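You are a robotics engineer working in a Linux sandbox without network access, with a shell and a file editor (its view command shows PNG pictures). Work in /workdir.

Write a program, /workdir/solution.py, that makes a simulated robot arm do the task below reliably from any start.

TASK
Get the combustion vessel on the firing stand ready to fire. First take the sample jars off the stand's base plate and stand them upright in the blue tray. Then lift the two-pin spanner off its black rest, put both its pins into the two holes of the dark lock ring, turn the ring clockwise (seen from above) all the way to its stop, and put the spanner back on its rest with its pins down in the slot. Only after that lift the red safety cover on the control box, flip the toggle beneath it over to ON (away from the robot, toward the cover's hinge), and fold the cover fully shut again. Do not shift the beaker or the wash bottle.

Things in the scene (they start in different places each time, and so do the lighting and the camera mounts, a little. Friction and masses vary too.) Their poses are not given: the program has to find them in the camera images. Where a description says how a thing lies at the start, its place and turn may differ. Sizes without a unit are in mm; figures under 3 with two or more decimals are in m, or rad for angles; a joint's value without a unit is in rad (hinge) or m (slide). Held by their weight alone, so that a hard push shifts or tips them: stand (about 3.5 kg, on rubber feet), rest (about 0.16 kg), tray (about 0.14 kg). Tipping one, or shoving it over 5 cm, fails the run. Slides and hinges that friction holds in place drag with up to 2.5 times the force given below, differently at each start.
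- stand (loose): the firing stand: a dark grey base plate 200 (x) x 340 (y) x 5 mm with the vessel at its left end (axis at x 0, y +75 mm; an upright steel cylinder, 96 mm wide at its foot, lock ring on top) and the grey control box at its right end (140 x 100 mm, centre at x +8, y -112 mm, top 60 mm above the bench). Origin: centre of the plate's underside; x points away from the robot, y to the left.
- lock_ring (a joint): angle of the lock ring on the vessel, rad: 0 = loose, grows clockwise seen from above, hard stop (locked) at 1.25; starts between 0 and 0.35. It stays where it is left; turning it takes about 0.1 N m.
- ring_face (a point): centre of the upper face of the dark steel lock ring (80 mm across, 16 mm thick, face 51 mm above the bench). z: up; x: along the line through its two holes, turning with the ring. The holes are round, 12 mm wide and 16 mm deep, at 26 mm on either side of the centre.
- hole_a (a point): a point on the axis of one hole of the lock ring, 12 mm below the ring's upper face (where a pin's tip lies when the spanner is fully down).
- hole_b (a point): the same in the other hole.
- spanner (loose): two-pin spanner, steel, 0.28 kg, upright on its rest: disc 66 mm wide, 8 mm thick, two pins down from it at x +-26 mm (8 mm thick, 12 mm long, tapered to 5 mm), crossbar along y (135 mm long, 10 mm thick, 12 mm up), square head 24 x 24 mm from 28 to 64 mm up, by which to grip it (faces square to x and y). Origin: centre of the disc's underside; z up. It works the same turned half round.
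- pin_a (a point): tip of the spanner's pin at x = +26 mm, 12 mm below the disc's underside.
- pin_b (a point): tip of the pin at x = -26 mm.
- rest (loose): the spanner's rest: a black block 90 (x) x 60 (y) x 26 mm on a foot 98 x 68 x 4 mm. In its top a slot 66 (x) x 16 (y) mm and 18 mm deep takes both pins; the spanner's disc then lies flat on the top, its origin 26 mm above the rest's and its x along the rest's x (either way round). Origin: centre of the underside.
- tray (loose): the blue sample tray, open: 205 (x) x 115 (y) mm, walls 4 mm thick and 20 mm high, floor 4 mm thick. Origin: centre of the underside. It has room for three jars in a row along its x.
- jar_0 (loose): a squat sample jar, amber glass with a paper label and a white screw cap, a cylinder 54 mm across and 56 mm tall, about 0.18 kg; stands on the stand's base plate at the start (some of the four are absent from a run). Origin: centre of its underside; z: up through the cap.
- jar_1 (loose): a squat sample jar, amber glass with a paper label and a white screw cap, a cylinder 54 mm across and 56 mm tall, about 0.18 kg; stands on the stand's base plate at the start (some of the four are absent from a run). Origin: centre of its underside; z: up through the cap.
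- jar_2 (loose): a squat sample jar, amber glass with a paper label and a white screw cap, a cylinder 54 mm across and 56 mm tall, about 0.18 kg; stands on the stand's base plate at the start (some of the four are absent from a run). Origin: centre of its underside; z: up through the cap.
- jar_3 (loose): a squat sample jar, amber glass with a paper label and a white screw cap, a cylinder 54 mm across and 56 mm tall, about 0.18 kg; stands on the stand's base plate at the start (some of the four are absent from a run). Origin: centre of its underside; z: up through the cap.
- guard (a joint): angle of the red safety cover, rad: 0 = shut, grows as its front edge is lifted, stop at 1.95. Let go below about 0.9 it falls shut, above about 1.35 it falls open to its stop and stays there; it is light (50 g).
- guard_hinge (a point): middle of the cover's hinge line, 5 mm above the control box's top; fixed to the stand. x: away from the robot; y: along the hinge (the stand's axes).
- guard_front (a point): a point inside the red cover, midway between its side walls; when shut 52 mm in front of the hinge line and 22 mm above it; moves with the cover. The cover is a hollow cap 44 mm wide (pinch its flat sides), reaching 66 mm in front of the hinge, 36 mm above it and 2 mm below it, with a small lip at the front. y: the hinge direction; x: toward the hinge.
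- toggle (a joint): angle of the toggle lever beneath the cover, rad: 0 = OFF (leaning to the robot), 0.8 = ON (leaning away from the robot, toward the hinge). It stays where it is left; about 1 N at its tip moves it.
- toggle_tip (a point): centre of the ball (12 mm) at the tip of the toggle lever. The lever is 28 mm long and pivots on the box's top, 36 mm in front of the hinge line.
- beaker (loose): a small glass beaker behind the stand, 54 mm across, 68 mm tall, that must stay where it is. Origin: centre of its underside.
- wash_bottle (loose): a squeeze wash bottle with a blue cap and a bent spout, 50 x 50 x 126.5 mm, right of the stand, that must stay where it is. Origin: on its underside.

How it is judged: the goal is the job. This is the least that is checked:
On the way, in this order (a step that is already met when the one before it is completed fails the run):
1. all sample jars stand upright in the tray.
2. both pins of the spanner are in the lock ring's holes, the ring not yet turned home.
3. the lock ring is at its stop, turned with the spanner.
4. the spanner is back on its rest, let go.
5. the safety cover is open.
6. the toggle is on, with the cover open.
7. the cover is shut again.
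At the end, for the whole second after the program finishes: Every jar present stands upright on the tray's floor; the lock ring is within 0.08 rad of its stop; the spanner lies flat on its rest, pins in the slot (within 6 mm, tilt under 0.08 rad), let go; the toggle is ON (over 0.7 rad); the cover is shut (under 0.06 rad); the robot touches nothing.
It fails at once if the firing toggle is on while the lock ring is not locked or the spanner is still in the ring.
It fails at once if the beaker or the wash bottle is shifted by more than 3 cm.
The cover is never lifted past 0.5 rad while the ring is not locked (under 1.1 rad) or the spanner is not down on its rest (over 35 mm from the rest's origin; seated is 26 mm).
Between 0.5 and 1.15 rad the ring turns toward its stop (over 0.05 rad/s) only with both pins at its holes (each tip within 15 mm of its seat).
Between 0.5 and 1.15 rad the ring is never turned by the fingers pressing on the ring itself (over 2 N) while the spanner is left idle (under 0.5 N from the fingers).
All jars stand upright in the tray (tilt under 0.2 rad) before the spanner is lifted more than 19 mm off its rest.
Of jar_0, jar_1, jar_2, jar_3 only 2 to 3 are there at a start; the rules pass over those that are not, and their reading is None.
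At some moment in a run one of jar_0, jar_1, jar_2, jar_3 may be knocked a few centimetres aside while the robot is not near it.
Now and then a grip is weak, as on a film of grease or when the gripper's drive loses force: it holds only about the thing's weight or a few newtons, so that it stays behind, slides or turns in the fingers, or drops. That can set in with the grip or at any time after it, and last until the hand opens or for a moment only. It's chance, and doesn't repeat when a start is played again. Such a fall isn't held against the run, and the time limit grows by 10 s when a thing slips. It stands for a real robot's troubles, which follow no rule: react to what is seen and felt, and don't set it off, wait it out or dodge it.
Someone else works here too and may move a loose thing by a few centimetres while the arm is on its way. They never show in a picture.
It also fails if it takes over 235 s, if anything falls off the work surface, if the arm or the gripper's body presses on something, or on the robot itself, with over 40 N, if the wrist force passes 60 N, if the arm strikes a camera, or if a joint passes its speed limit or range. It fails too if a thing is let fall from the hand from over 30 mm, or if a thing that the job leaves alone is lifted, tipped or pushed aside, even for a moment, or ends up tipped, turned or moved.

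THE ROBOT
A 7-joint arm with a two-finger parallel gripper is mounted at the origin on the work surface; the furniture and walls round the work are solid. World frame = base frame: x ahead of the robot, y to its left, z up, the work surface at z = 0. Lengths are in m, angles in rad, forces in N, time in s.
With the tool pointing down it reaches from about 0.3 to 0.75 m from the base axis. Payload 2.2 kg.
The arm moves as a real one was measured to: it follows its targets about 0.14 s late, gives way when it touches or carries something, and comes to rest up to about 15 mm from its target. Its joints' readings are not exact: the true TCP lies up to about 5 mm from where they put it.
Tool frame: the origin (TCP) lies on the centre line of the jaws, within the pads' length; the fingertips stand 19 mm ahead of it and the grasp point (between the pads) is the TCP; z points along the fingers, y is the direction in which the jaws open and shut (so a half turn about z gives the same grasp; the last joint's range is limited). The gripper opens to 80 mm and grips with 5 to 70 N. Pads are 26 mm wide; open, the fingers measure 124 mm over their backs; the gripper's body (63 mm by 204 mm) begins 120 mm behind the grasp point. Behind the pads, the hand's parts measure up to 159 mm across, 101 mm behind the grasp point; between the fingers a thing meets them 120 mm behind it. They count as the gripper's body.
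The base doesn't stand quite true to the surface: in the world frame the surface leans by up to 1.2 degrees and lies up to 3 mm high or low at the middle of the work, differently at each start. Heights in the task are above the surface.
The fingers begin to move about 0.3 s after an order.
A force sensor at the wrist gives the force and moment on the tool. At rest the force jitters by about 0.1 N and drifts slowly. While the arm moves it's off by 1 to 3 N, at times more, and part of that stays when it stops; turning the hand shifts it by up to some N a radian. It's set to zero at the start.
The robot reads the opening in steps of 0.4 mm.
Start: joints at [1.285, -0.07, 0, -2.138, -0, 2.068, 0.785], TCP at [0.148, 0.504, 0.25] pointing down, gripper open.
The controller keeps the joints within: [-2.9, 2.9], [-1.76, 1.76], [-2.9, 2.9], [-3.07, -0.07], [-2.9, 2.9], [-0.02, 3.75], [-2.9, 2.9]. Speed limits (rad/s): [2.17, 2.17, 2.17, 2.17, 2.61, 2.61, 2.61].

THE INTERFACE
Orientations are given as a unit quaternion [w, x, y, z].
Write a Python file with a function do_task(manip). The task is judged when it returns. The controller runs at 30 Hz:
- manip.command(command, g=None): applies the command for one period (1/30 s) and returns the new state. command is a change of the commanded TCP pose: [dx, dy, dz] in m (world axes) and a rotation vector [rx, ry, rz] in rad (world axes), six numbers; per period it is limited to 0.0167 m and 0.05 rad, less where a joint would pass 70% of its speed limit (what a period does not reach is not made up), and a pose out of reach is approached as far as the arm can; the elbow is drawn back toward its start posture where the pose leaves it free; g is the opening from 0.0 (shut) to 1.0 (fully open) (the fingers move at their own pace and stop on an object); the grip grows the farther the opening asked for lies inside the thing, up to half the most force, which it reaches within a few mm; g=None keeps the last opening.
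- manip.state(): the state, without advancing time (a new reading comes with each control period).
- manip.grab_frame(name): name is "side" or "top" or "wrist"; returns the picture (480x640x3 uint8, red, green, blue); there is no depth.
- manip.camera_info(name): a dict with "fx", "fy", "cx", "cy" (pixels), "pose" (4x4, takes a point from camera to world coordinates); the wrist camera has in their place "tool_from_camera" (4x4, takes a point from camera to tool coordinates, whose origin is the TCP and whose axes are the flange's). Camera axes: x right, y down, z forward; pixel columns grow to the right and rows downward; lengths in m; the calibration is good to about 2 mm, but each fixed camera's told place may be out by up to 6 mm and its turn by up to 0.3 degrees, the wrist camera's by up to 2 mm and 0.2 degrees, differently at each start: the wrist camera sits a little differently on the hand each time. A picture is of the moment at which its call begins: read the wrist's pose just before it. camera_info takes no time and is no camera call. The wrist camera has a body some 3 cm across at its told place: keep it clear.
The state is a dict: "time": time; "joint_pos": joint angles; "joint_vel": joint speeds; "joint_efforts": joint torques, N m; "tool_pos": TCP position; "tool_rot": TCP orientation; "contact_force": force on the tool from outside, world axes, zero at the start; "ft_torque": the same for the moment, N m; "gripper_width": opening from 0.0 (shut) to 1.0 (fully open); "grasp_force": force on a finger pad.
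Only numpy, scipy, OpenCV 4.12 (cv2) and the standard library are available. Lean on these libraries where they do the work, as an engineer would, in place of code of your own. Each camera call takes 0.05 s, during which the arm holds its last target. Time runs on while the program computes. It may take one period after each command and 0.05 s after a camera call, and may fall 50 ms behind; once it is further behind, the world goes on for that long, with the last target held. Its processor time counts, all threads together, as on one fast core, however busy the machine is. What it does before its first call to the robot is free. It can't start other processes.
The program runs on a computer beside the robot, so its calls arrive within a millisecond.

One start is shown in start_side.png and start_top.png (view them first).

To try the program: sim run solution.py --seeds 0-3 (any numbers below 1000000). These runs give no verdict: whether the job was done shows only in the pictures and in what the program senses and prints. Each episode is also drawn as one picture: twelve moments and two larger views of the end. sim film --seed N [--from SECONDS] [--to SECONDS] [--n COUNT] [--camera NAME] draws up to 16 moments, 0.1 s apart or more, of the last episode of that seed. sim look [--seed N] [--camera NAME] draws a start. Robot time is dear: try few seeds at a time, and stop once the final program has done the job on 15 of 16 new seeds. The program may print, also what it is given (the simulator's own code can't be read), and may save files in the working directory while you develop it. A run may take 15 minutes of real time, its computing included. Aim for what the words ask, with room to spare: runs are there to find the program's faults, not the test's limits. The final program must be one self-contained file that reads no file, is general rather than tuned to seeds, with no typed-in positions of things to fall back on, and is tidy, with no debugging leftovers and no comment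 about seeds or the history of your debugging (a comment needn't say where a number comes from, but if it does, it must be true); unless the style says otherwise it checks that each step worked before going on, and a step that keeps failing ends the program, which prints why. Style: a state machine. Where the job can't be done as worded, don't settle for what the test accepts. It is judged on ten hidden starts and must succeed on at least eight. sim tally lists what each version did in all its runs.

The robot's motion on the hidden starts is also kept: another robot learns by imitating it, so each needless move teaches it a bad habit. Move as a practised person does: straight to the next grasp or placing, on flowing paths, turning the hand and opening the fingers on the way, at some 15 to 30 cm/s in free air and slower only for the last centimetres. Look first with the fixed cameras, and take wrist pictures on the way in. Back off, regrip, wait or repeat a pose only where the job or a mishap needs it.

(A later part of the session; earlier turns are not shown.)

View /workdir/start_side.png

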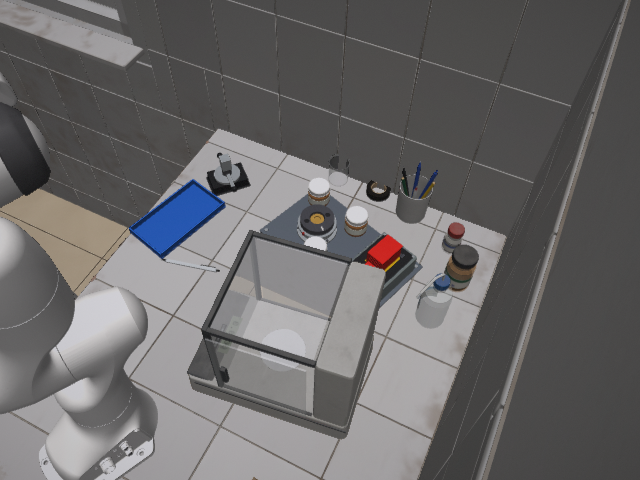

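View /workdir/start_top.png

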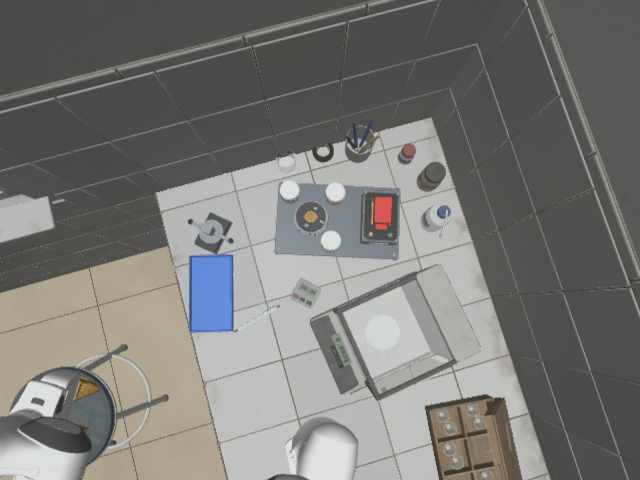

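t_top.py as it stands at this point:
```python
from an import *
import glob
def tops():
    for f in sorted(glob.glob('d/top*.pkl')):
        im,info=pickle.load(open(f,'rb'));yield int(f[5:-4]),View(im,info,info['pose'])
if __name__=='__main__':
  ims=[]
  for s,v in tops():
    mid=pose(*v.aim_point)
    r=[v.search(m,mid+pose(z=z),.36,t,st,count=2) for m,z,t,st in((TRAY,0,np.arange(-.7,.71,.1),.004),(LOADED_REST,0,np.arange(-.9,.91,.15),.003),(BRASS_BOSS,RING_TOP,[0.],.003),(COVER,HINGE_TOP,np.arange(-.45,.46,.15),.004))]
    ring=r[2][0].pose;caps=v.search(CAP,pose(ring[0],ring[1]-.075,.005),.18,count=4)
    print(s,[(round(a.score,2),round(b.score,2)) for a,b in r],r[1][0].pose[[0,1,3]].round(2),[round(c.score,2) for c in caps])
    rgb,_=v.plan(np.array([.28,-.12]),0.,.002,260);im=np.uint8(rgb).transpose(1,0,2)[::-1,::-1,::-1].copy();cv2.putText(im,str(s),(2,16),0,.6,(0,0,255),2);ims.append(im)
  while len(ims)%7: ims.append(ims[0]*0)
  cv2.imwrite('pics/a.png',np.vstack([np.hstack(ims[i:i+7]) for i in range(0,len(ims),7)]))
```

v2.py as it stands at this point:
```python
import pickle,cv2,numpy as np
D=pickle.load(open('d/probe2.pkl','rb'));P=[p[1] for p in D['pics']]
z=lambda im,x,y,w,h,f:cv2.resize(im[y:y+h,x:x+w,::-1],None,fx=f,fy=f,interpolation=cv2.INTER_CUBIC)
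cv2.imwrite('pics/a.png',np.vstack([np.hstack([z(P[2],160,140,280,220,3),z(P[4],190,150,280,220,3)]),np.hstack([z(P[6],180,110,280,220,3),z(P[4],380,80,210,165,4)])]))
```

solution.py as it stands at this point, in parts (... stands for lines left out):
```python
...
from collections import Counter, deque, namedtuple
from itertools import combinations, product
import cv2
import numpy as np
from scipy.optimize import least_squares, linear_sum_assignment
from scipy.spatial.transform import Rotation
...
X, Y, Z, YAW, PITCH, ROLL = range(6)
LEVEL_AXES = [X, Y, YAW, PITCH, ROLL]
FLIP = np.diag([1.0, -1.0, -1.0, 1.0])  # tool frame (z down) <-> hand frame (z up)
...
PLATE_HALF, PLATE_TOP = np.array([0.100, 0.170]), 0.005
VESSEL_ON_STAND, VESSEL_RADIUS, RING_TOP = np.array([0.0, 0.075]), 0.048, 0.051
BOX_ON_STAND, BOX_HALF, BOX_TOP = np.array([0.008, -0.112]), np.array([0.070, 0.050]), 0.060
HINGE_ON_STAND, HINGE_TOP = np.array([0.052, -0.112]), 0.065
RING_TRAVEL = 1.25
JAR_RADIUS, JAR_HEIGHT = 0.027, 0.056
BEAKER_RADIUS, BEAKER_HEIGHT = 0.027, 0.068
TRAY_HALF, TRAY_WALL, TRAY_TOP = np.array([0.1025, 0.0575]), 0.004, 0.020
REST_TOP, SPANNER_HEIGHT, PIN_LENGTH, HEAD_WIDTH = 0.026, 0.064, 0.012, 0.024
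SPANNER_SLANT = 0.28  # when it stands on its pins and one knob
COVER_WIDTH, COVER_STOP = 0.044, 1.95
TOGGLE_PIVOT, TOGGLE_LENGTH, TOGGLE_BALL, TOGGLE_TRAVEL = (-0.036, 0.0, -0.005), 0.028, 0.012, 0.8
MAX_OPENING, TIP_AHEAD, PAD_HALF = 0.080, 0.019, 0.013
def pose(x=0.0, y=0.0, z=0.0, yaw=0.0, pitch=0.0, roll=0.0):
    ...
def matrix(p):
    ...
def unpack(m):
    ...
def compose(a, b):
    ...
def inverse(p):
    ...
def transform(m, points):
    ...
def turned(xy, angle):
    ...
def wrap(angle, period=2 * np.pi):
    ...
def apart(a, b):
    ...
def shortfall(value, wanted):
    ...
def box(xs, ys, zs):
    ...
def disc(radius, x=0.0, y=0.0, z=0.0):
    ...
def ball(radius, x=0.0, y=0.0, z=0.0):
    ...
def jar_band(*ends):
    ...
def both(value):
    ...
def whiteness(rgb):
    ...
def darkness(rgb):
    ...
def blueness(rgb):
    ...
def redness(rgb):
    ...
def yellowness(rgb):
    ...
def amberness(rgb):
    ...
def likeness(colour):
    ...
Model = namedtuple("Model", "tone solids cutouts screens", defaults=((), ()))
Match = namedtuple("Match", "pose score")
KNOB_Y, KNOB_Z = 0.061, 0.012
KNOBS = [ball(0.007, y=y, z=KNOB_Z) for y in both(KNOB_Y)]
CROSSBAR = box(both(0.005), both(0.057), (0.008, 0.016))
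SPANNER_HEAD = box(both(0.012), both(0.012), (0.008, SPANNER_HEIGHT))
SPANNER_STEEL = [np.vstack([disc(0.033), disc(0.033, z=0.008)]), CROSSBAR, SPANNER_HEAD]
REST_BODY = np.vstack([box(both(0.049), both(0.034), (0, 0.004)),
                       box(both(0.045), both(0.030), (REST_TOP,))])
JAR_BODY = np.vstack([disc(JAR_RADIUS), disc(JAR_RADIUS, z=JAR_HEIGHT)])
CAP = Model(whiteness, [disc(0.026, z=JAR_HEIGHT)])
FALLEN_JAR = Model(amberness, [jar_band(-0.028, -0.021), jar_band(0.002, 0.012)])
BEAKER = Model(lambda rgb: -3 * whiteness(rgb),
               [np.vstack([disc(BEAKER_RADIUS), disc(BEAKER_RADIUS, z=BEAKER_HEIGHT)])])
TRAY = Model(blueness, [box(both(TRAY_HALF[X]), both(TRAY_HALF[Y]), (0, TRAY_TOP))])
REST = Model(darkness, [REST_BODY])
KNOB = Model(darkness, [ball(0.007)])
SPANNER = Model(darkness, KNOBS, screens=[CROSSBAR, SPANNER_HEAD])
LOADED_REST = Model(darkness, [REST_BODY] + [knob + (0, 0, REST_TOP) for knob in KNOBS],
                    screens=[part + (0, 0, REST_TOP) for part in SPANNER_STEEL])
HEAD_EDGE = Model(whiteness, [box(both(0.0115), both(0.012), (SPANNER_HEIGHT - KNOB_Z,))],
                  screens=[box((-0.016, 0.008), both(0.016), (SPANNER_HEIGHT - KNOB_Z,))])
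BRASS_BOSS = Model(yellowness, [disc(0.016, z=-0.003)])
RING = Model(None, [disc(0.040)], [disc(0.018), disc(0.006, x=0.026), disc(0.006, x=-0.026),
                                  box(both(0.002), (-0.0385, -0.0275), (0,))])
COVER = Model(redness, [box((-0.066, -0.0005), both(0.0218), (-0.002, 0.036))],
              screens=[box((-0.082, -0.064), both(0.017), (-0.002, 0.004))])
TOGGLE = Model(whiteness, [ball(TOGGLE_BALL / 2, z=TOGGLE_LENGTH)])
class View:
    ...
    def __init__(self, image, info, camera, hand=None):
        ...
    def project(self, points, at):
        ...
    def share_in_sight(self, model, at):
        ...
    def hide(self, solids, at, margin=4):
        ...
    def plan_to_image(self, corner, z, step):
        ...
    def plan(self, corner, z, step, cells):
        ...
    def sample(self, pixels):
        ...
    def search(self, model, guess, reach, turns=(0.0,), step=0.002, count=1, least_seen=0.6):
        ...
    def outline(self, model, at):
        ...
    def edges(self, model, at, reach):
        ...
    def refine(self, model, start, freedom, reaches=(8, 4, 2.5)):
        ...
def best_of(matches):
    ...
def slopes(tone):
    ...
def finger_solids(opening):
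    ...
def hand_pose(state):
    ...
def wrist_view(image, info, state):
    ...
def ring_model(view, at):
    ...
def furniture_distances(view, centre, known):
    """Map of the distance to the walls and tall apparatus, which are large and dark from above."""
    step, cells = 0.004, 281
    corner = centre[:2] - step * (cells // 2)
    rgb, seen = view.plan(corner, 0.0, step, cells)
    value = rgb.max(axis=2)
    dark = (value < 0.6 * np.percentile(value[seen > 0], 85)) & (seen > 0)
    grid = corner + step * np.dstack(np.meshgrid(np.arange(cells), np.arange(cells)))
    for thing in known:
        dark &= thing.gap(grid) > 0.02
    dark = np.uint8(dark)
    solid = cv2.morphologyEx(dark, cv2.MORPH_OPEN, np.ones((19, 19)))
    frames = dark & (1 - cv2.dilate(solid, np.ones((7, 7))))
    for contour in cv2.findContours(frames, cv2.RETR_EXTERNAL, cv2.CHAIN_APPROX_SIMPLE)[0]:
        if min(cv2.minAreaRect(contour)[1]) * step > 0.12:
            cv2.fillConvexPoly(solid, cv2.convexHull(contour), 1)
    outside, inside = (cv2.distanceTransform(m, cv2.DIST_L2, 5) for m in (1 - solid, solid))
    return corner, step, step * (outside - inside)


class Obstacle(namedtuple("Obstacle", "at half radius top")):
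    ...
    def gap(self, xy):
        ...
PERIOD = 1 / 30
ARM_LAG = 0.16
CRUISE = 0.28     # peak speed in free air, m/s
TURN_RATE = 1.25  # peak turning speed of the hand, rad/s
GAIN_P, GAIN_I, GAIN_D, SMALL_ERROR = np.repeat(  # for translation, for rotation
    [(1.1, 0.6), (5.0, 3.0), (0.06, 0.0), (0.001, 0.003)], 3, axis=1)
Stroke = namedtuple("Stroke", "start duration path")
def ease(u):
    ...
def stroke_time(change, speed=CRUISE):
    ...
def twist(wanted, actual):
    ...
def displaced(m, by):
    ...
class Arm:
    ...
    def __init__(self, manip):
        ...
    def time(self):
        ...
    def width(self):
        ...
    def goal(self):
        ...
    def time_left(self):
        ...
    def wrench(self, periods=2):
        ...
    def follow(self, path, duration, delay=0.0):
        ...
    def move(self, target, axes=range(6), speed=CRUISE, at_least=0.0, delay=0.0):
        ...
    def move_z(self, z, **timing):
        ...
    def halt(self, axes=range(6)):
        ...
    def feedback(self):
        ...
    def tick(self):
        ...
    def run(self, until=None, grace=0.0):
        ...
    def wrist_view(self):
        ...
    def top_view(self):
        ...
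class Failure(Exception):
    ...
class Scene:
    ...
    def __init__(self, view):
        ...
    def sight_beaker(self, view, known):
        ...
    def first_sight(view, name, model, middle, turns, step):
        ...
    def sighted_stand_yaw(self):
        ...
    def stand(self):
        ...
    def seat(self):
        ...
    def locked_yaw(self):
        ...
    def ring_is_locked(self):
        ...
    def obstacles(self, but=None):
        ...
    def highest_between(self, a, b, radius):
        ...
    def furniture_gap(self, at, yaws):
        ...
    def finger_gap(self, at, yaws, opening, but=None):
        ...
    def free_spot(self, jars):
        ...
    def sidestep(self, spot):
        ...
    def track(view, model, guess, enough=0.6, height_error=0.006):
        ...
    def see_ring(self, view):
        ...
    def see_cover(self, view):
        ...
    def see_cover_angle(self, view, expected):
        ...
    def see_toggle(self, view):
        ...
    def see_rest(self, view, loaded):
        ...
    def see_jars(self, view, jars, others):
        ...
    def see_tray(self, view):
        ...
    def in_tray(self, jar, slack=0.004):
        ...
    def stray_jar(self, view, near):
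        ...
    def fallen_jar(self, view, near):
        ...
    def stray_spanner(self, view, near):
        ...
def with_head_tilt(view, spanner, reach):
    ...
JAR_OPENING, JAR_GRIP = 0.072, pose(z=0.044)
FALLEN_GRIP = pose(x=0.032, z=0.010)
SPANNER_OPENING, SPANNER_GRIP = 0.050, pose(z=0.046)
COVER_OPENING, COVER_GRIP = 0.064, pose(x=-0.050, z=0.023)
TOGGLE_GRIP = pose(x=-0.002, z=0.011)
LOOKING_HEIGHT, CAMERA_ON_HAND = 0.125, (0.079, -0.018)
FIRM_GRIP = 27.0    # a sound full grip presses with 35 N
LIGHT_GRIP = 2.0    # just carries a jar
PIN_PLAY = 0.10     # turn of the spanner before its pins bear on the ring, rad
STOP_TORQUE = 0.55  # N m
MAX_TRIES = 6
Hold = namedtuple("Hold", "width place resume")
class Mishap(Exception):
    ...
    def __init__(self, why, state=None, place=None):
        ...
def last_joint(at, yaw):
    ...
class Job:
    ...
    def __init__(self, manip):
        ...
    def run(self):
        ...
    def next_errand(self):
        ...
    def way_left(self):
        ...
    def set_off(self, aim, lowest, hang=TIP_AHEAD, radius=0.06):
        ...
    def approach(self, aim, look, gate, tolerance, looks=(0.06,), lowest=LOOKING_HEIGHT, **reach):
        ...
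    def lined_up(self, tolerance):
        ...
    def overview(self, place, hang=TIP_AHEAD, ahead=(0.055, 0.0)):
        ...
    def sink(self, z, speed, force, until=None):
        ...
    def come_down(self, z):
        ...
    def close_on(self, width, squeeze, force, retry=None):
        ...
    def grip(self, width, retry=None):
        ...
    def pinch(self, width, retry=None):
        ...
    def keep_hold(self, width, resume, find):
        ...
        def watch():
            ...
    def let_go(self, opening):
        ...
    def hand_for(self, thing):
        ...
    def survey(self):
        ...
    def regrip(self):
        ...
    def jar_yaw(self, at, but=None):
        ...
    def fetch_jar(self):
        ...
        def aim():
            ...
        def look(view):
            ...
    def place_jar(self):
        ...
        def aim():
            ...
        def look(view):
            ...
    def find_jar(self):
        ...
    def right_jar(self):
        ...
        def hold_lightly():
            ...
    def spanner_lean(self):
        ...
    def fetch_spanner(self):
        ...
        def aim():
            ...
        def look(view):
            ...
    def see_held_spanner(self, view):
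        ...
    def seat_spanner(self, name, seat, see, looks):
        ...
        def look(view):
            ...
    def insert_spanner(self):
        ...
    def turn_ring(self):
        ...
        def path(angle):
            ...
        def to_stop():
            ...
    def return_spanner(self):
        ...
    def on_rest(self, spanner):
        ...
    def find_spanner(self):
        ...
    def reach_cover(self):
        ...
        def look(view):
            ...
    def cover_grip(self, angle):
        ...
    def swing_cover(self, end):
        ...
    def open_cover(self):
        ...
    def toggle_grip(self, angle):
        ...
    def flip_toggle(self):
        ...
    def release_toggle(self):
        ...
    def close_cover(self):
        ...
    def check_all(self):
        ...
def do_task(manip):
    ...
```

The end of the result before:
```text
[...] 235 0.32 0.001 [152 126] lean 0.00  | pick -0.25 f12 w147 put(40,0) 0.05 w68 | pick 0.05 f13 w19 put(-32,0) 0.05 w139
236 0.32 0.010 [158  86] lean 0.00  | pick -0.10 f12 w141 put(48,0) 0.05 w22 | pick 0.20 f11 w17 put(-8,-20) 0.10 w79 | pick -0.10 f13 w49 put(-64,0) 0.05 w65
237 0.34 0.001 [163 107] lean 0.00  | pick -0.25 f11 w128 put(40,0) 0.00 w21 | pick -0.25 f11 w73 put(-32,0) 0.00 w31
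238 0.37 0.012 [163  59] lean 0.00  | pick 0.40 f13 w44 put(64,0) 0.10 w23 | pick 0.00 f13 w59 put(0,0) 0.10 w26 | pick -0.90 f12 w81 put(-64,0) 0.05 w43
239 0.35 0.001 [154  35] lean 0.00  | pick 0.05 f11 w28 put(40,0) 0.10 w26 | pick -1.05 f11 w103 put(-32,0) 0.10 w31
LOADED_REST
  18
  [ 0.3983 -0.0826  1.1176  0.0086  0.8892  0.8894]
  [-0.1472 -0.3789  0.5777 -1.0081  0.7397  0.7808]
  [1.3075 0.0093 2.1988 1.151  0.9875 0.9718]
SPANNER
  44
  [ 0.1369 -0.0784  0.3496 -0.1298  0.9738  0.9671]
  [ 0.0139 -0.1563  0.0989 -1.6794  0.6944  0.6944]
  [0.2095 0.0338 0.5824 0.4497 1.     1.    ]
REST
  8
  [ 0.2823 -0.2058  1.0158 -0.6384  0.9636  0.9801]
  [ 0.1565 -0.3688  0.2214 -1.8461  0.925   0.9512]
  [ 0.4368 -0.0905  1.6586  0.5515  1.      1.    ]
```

```bash
cd /workdir && cat > t_map.py <<'EOF'
from t_top import *
import inspect
src=inspect.getsource(S.furniture_distances)
pts=np.array([(.66,.3),(.72,.05),(.66,-.2),(.5,0),(.55,-.15),(.35,.3),(.42,.12)])
T=list(tops())
for th in (.6,.7,.76):
    exec(src.replace('0.6 *','%f *'%th),S.__dict__);R=[];ims=[]
    for s,v in T:
        v.hidden[:]=0;sc=Scene(v);c=np.float32((pts-sc.map_corner)/sc.map_step)[None]
        R.append(cv2.remap(sc.map,c,None,cv2.INTER_LINEAR)[0]*1e3)
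        v.hidden[:]=0;im=np.uint8(v.plan(sc.map_corner,0.,.004,281)[0]);im[sc.map<0,0]=255
        im=im.transpose(1,0,2)[::-1,::-1,::-1][40:240,20:240].copy();cv2.putText(im,str(s),(2,16),0,.6,(0,255,0),2);ims.append(im)
    print(th,*np.percentile(R,[0,10,50,90,100],axis=0).round(),sep='\n ')
    if th==.7:
        while len(ims)%7: ims.append(ims[0]*0)
        cv2.imwrite('pics/a.png',np.vstack([np.hstack(ims[i:i+7]) for i in range(0,len(ims),7)]))
EOF
python3 t_map.py
```

View /workdir/pics/a.png

```text
0.6
 [ 41.  16. 130. 141. 129. 203. 134.]
 [ 55.  63. 175. 143. 130. 206. 162.]
 [ 60.  69. 183. 149. 136. 216. 170.]
 [ 84.  77. 196. 153. 141. 227. 177.]
 [451. 367. 200. 158. 146. 330. 182.]
0.7
 [ 51.  58. 167. 140. 128. 200. 127.]
 [ 54.  63. 172. 141. 129. 204. 132.]
 [ 59.  67. 178. 148. 135. 214. 137.]
 [ 66.  75. 186. 152. 140. 224. 171.]
 [136.  88. 198. 156. 145. 227. 181.]
0.76
 [ 51.  58. 165. 139. 127.  48. 127.]
 [ 53.  61. 170. 140. 128. 203. 131.]
 [ 58.  66. 175. 146. 135. 213. 135.]
 [ 64.  73. 185. 151. 139. 222. 144.]
 [ 70.  77. 193. 156. 143. 227. 169.]
```

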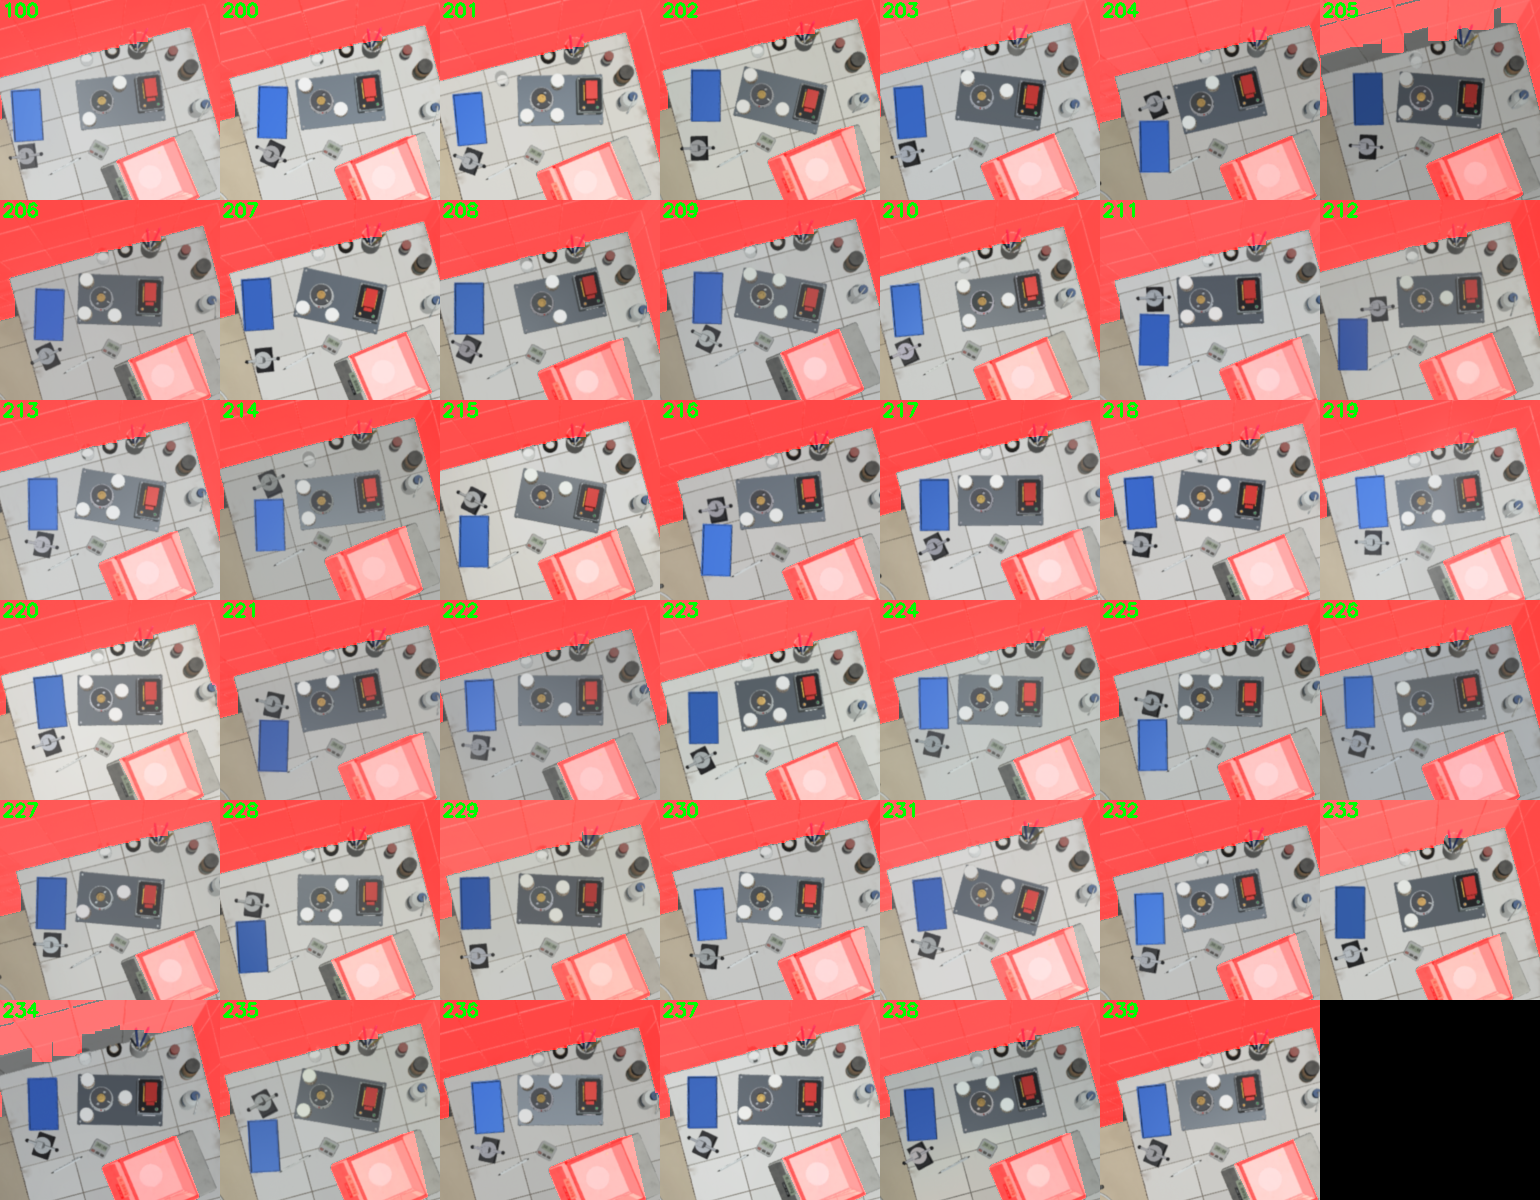

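```bash
cd /workdir && cat > t_map.py <<'EOF'
from t_top import *
import inspect,g
src=inspect.getsource(S.furniture_distances)
pts=np.array([(.66,.3),(.72,.05),(.66,-.2),(.5,0),(.55,-.15),(.35,.3),(.42,.12),(.5,.33)])
T=list(tops())+[(i,View(g.L(i)['top'],g.L(i)['top_i'],g.L(i)['top_i']['pose'])) for i in range(12)]
for name,new in [('otsu','np.mean(np.percentile(value[seen > 0], [15, 85]))')]+[(th,'%f * np.percentile(value[seen > 0], 85)'%th) for th in (.7,.73,.76)]+[('mid60','np.percentile(value[seen > 0], [20, 85]) @ (0.4, 0.6)')]:
    exec(src.replace('0.6 * np.percentile(value[seen > 0], 85)',new).replace('rgb.max(axis=2)','cv2.medianBlur(rgb.max(axis=2),3)'),S.__dict__);R=[]
    for s,v in T:
        v.hidden[:]=0;sc=Scene(v);c=np.float32((pts-sc.map_corner)/sc.map_step)[None]
        R.append(cv2.remap(sc.map,c,None,cv2.INTER_LINEAR)[0]*1e3)
    print(name,*np.percentile(R,[0,4,50,96,100],axis=0).round(),sep='\n ')
EOF
python3 t_map.py
```

```text
otsu
 [ 49.  58. 149. 140. 128. 200. 129.  85.]
 [ 52.  59. 160. 140. 128. 203. 134.  92.]
 [ 59.  67. 173. 148. 135. 215. 165. 101.]
 [ 66.  76. 183. 155. 142. 226. 176. 110.]
 [ 70.  77. 192. 156. 143. 227. 184. 113.]
0.7
 [ 49.  58. 156. 140. 128. 200. 127.  85.]
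 [ 52.  59. 158. 140. 128. 203. 135.  90.]
 [ 59.  67. 173. 147. 135. 215. 166. 101.]
 [ 68.  75. 183. 155. 142. 226. 176. 109.]
 [ 82.  77. 194. 156. 145. 227. 184. 112.]
0.73
 [ 49.  58. 143. 139. 127. 200. 127.  85.]
 [ 52.  59. 154. 140. 128. 203. 132.  90.]
 [ 59.  67. 169. 147. 134. 214. 163. 101.]
 [ 66.  75. 181. 155. 142. 225. 175. 109.]
 [ 70.  77. 192. 156. 143. 227. 181. 112.]
0.76
 [ 49.  57. 134. 139. 127. 200. 127.  85.]
 [ 51.  58. 139. 140. 127. 201. 130.  90.]
 [ 58.  66. 159. 146. 134. 214. 136. 101.]
 [ 66.  74. 181. 154. 141. 224. 172. 108.]
 [ 70.  77. 186. 156. 143. 227. 177. 112.]
mid60
 [ 49.  57. 134. 139. 126. 200. 127.  85.]
 [ 51.  59. 138. 139. 127. 201. 130.  90.]
 [ 58.  67. 158. 147. 134. 214. 137. 100.]
 [ 66.  74. 178. 154. 142. 224. 171. 108.]
 [ 70.  77. 181. 155. 143. 227. 180. 112.]
```

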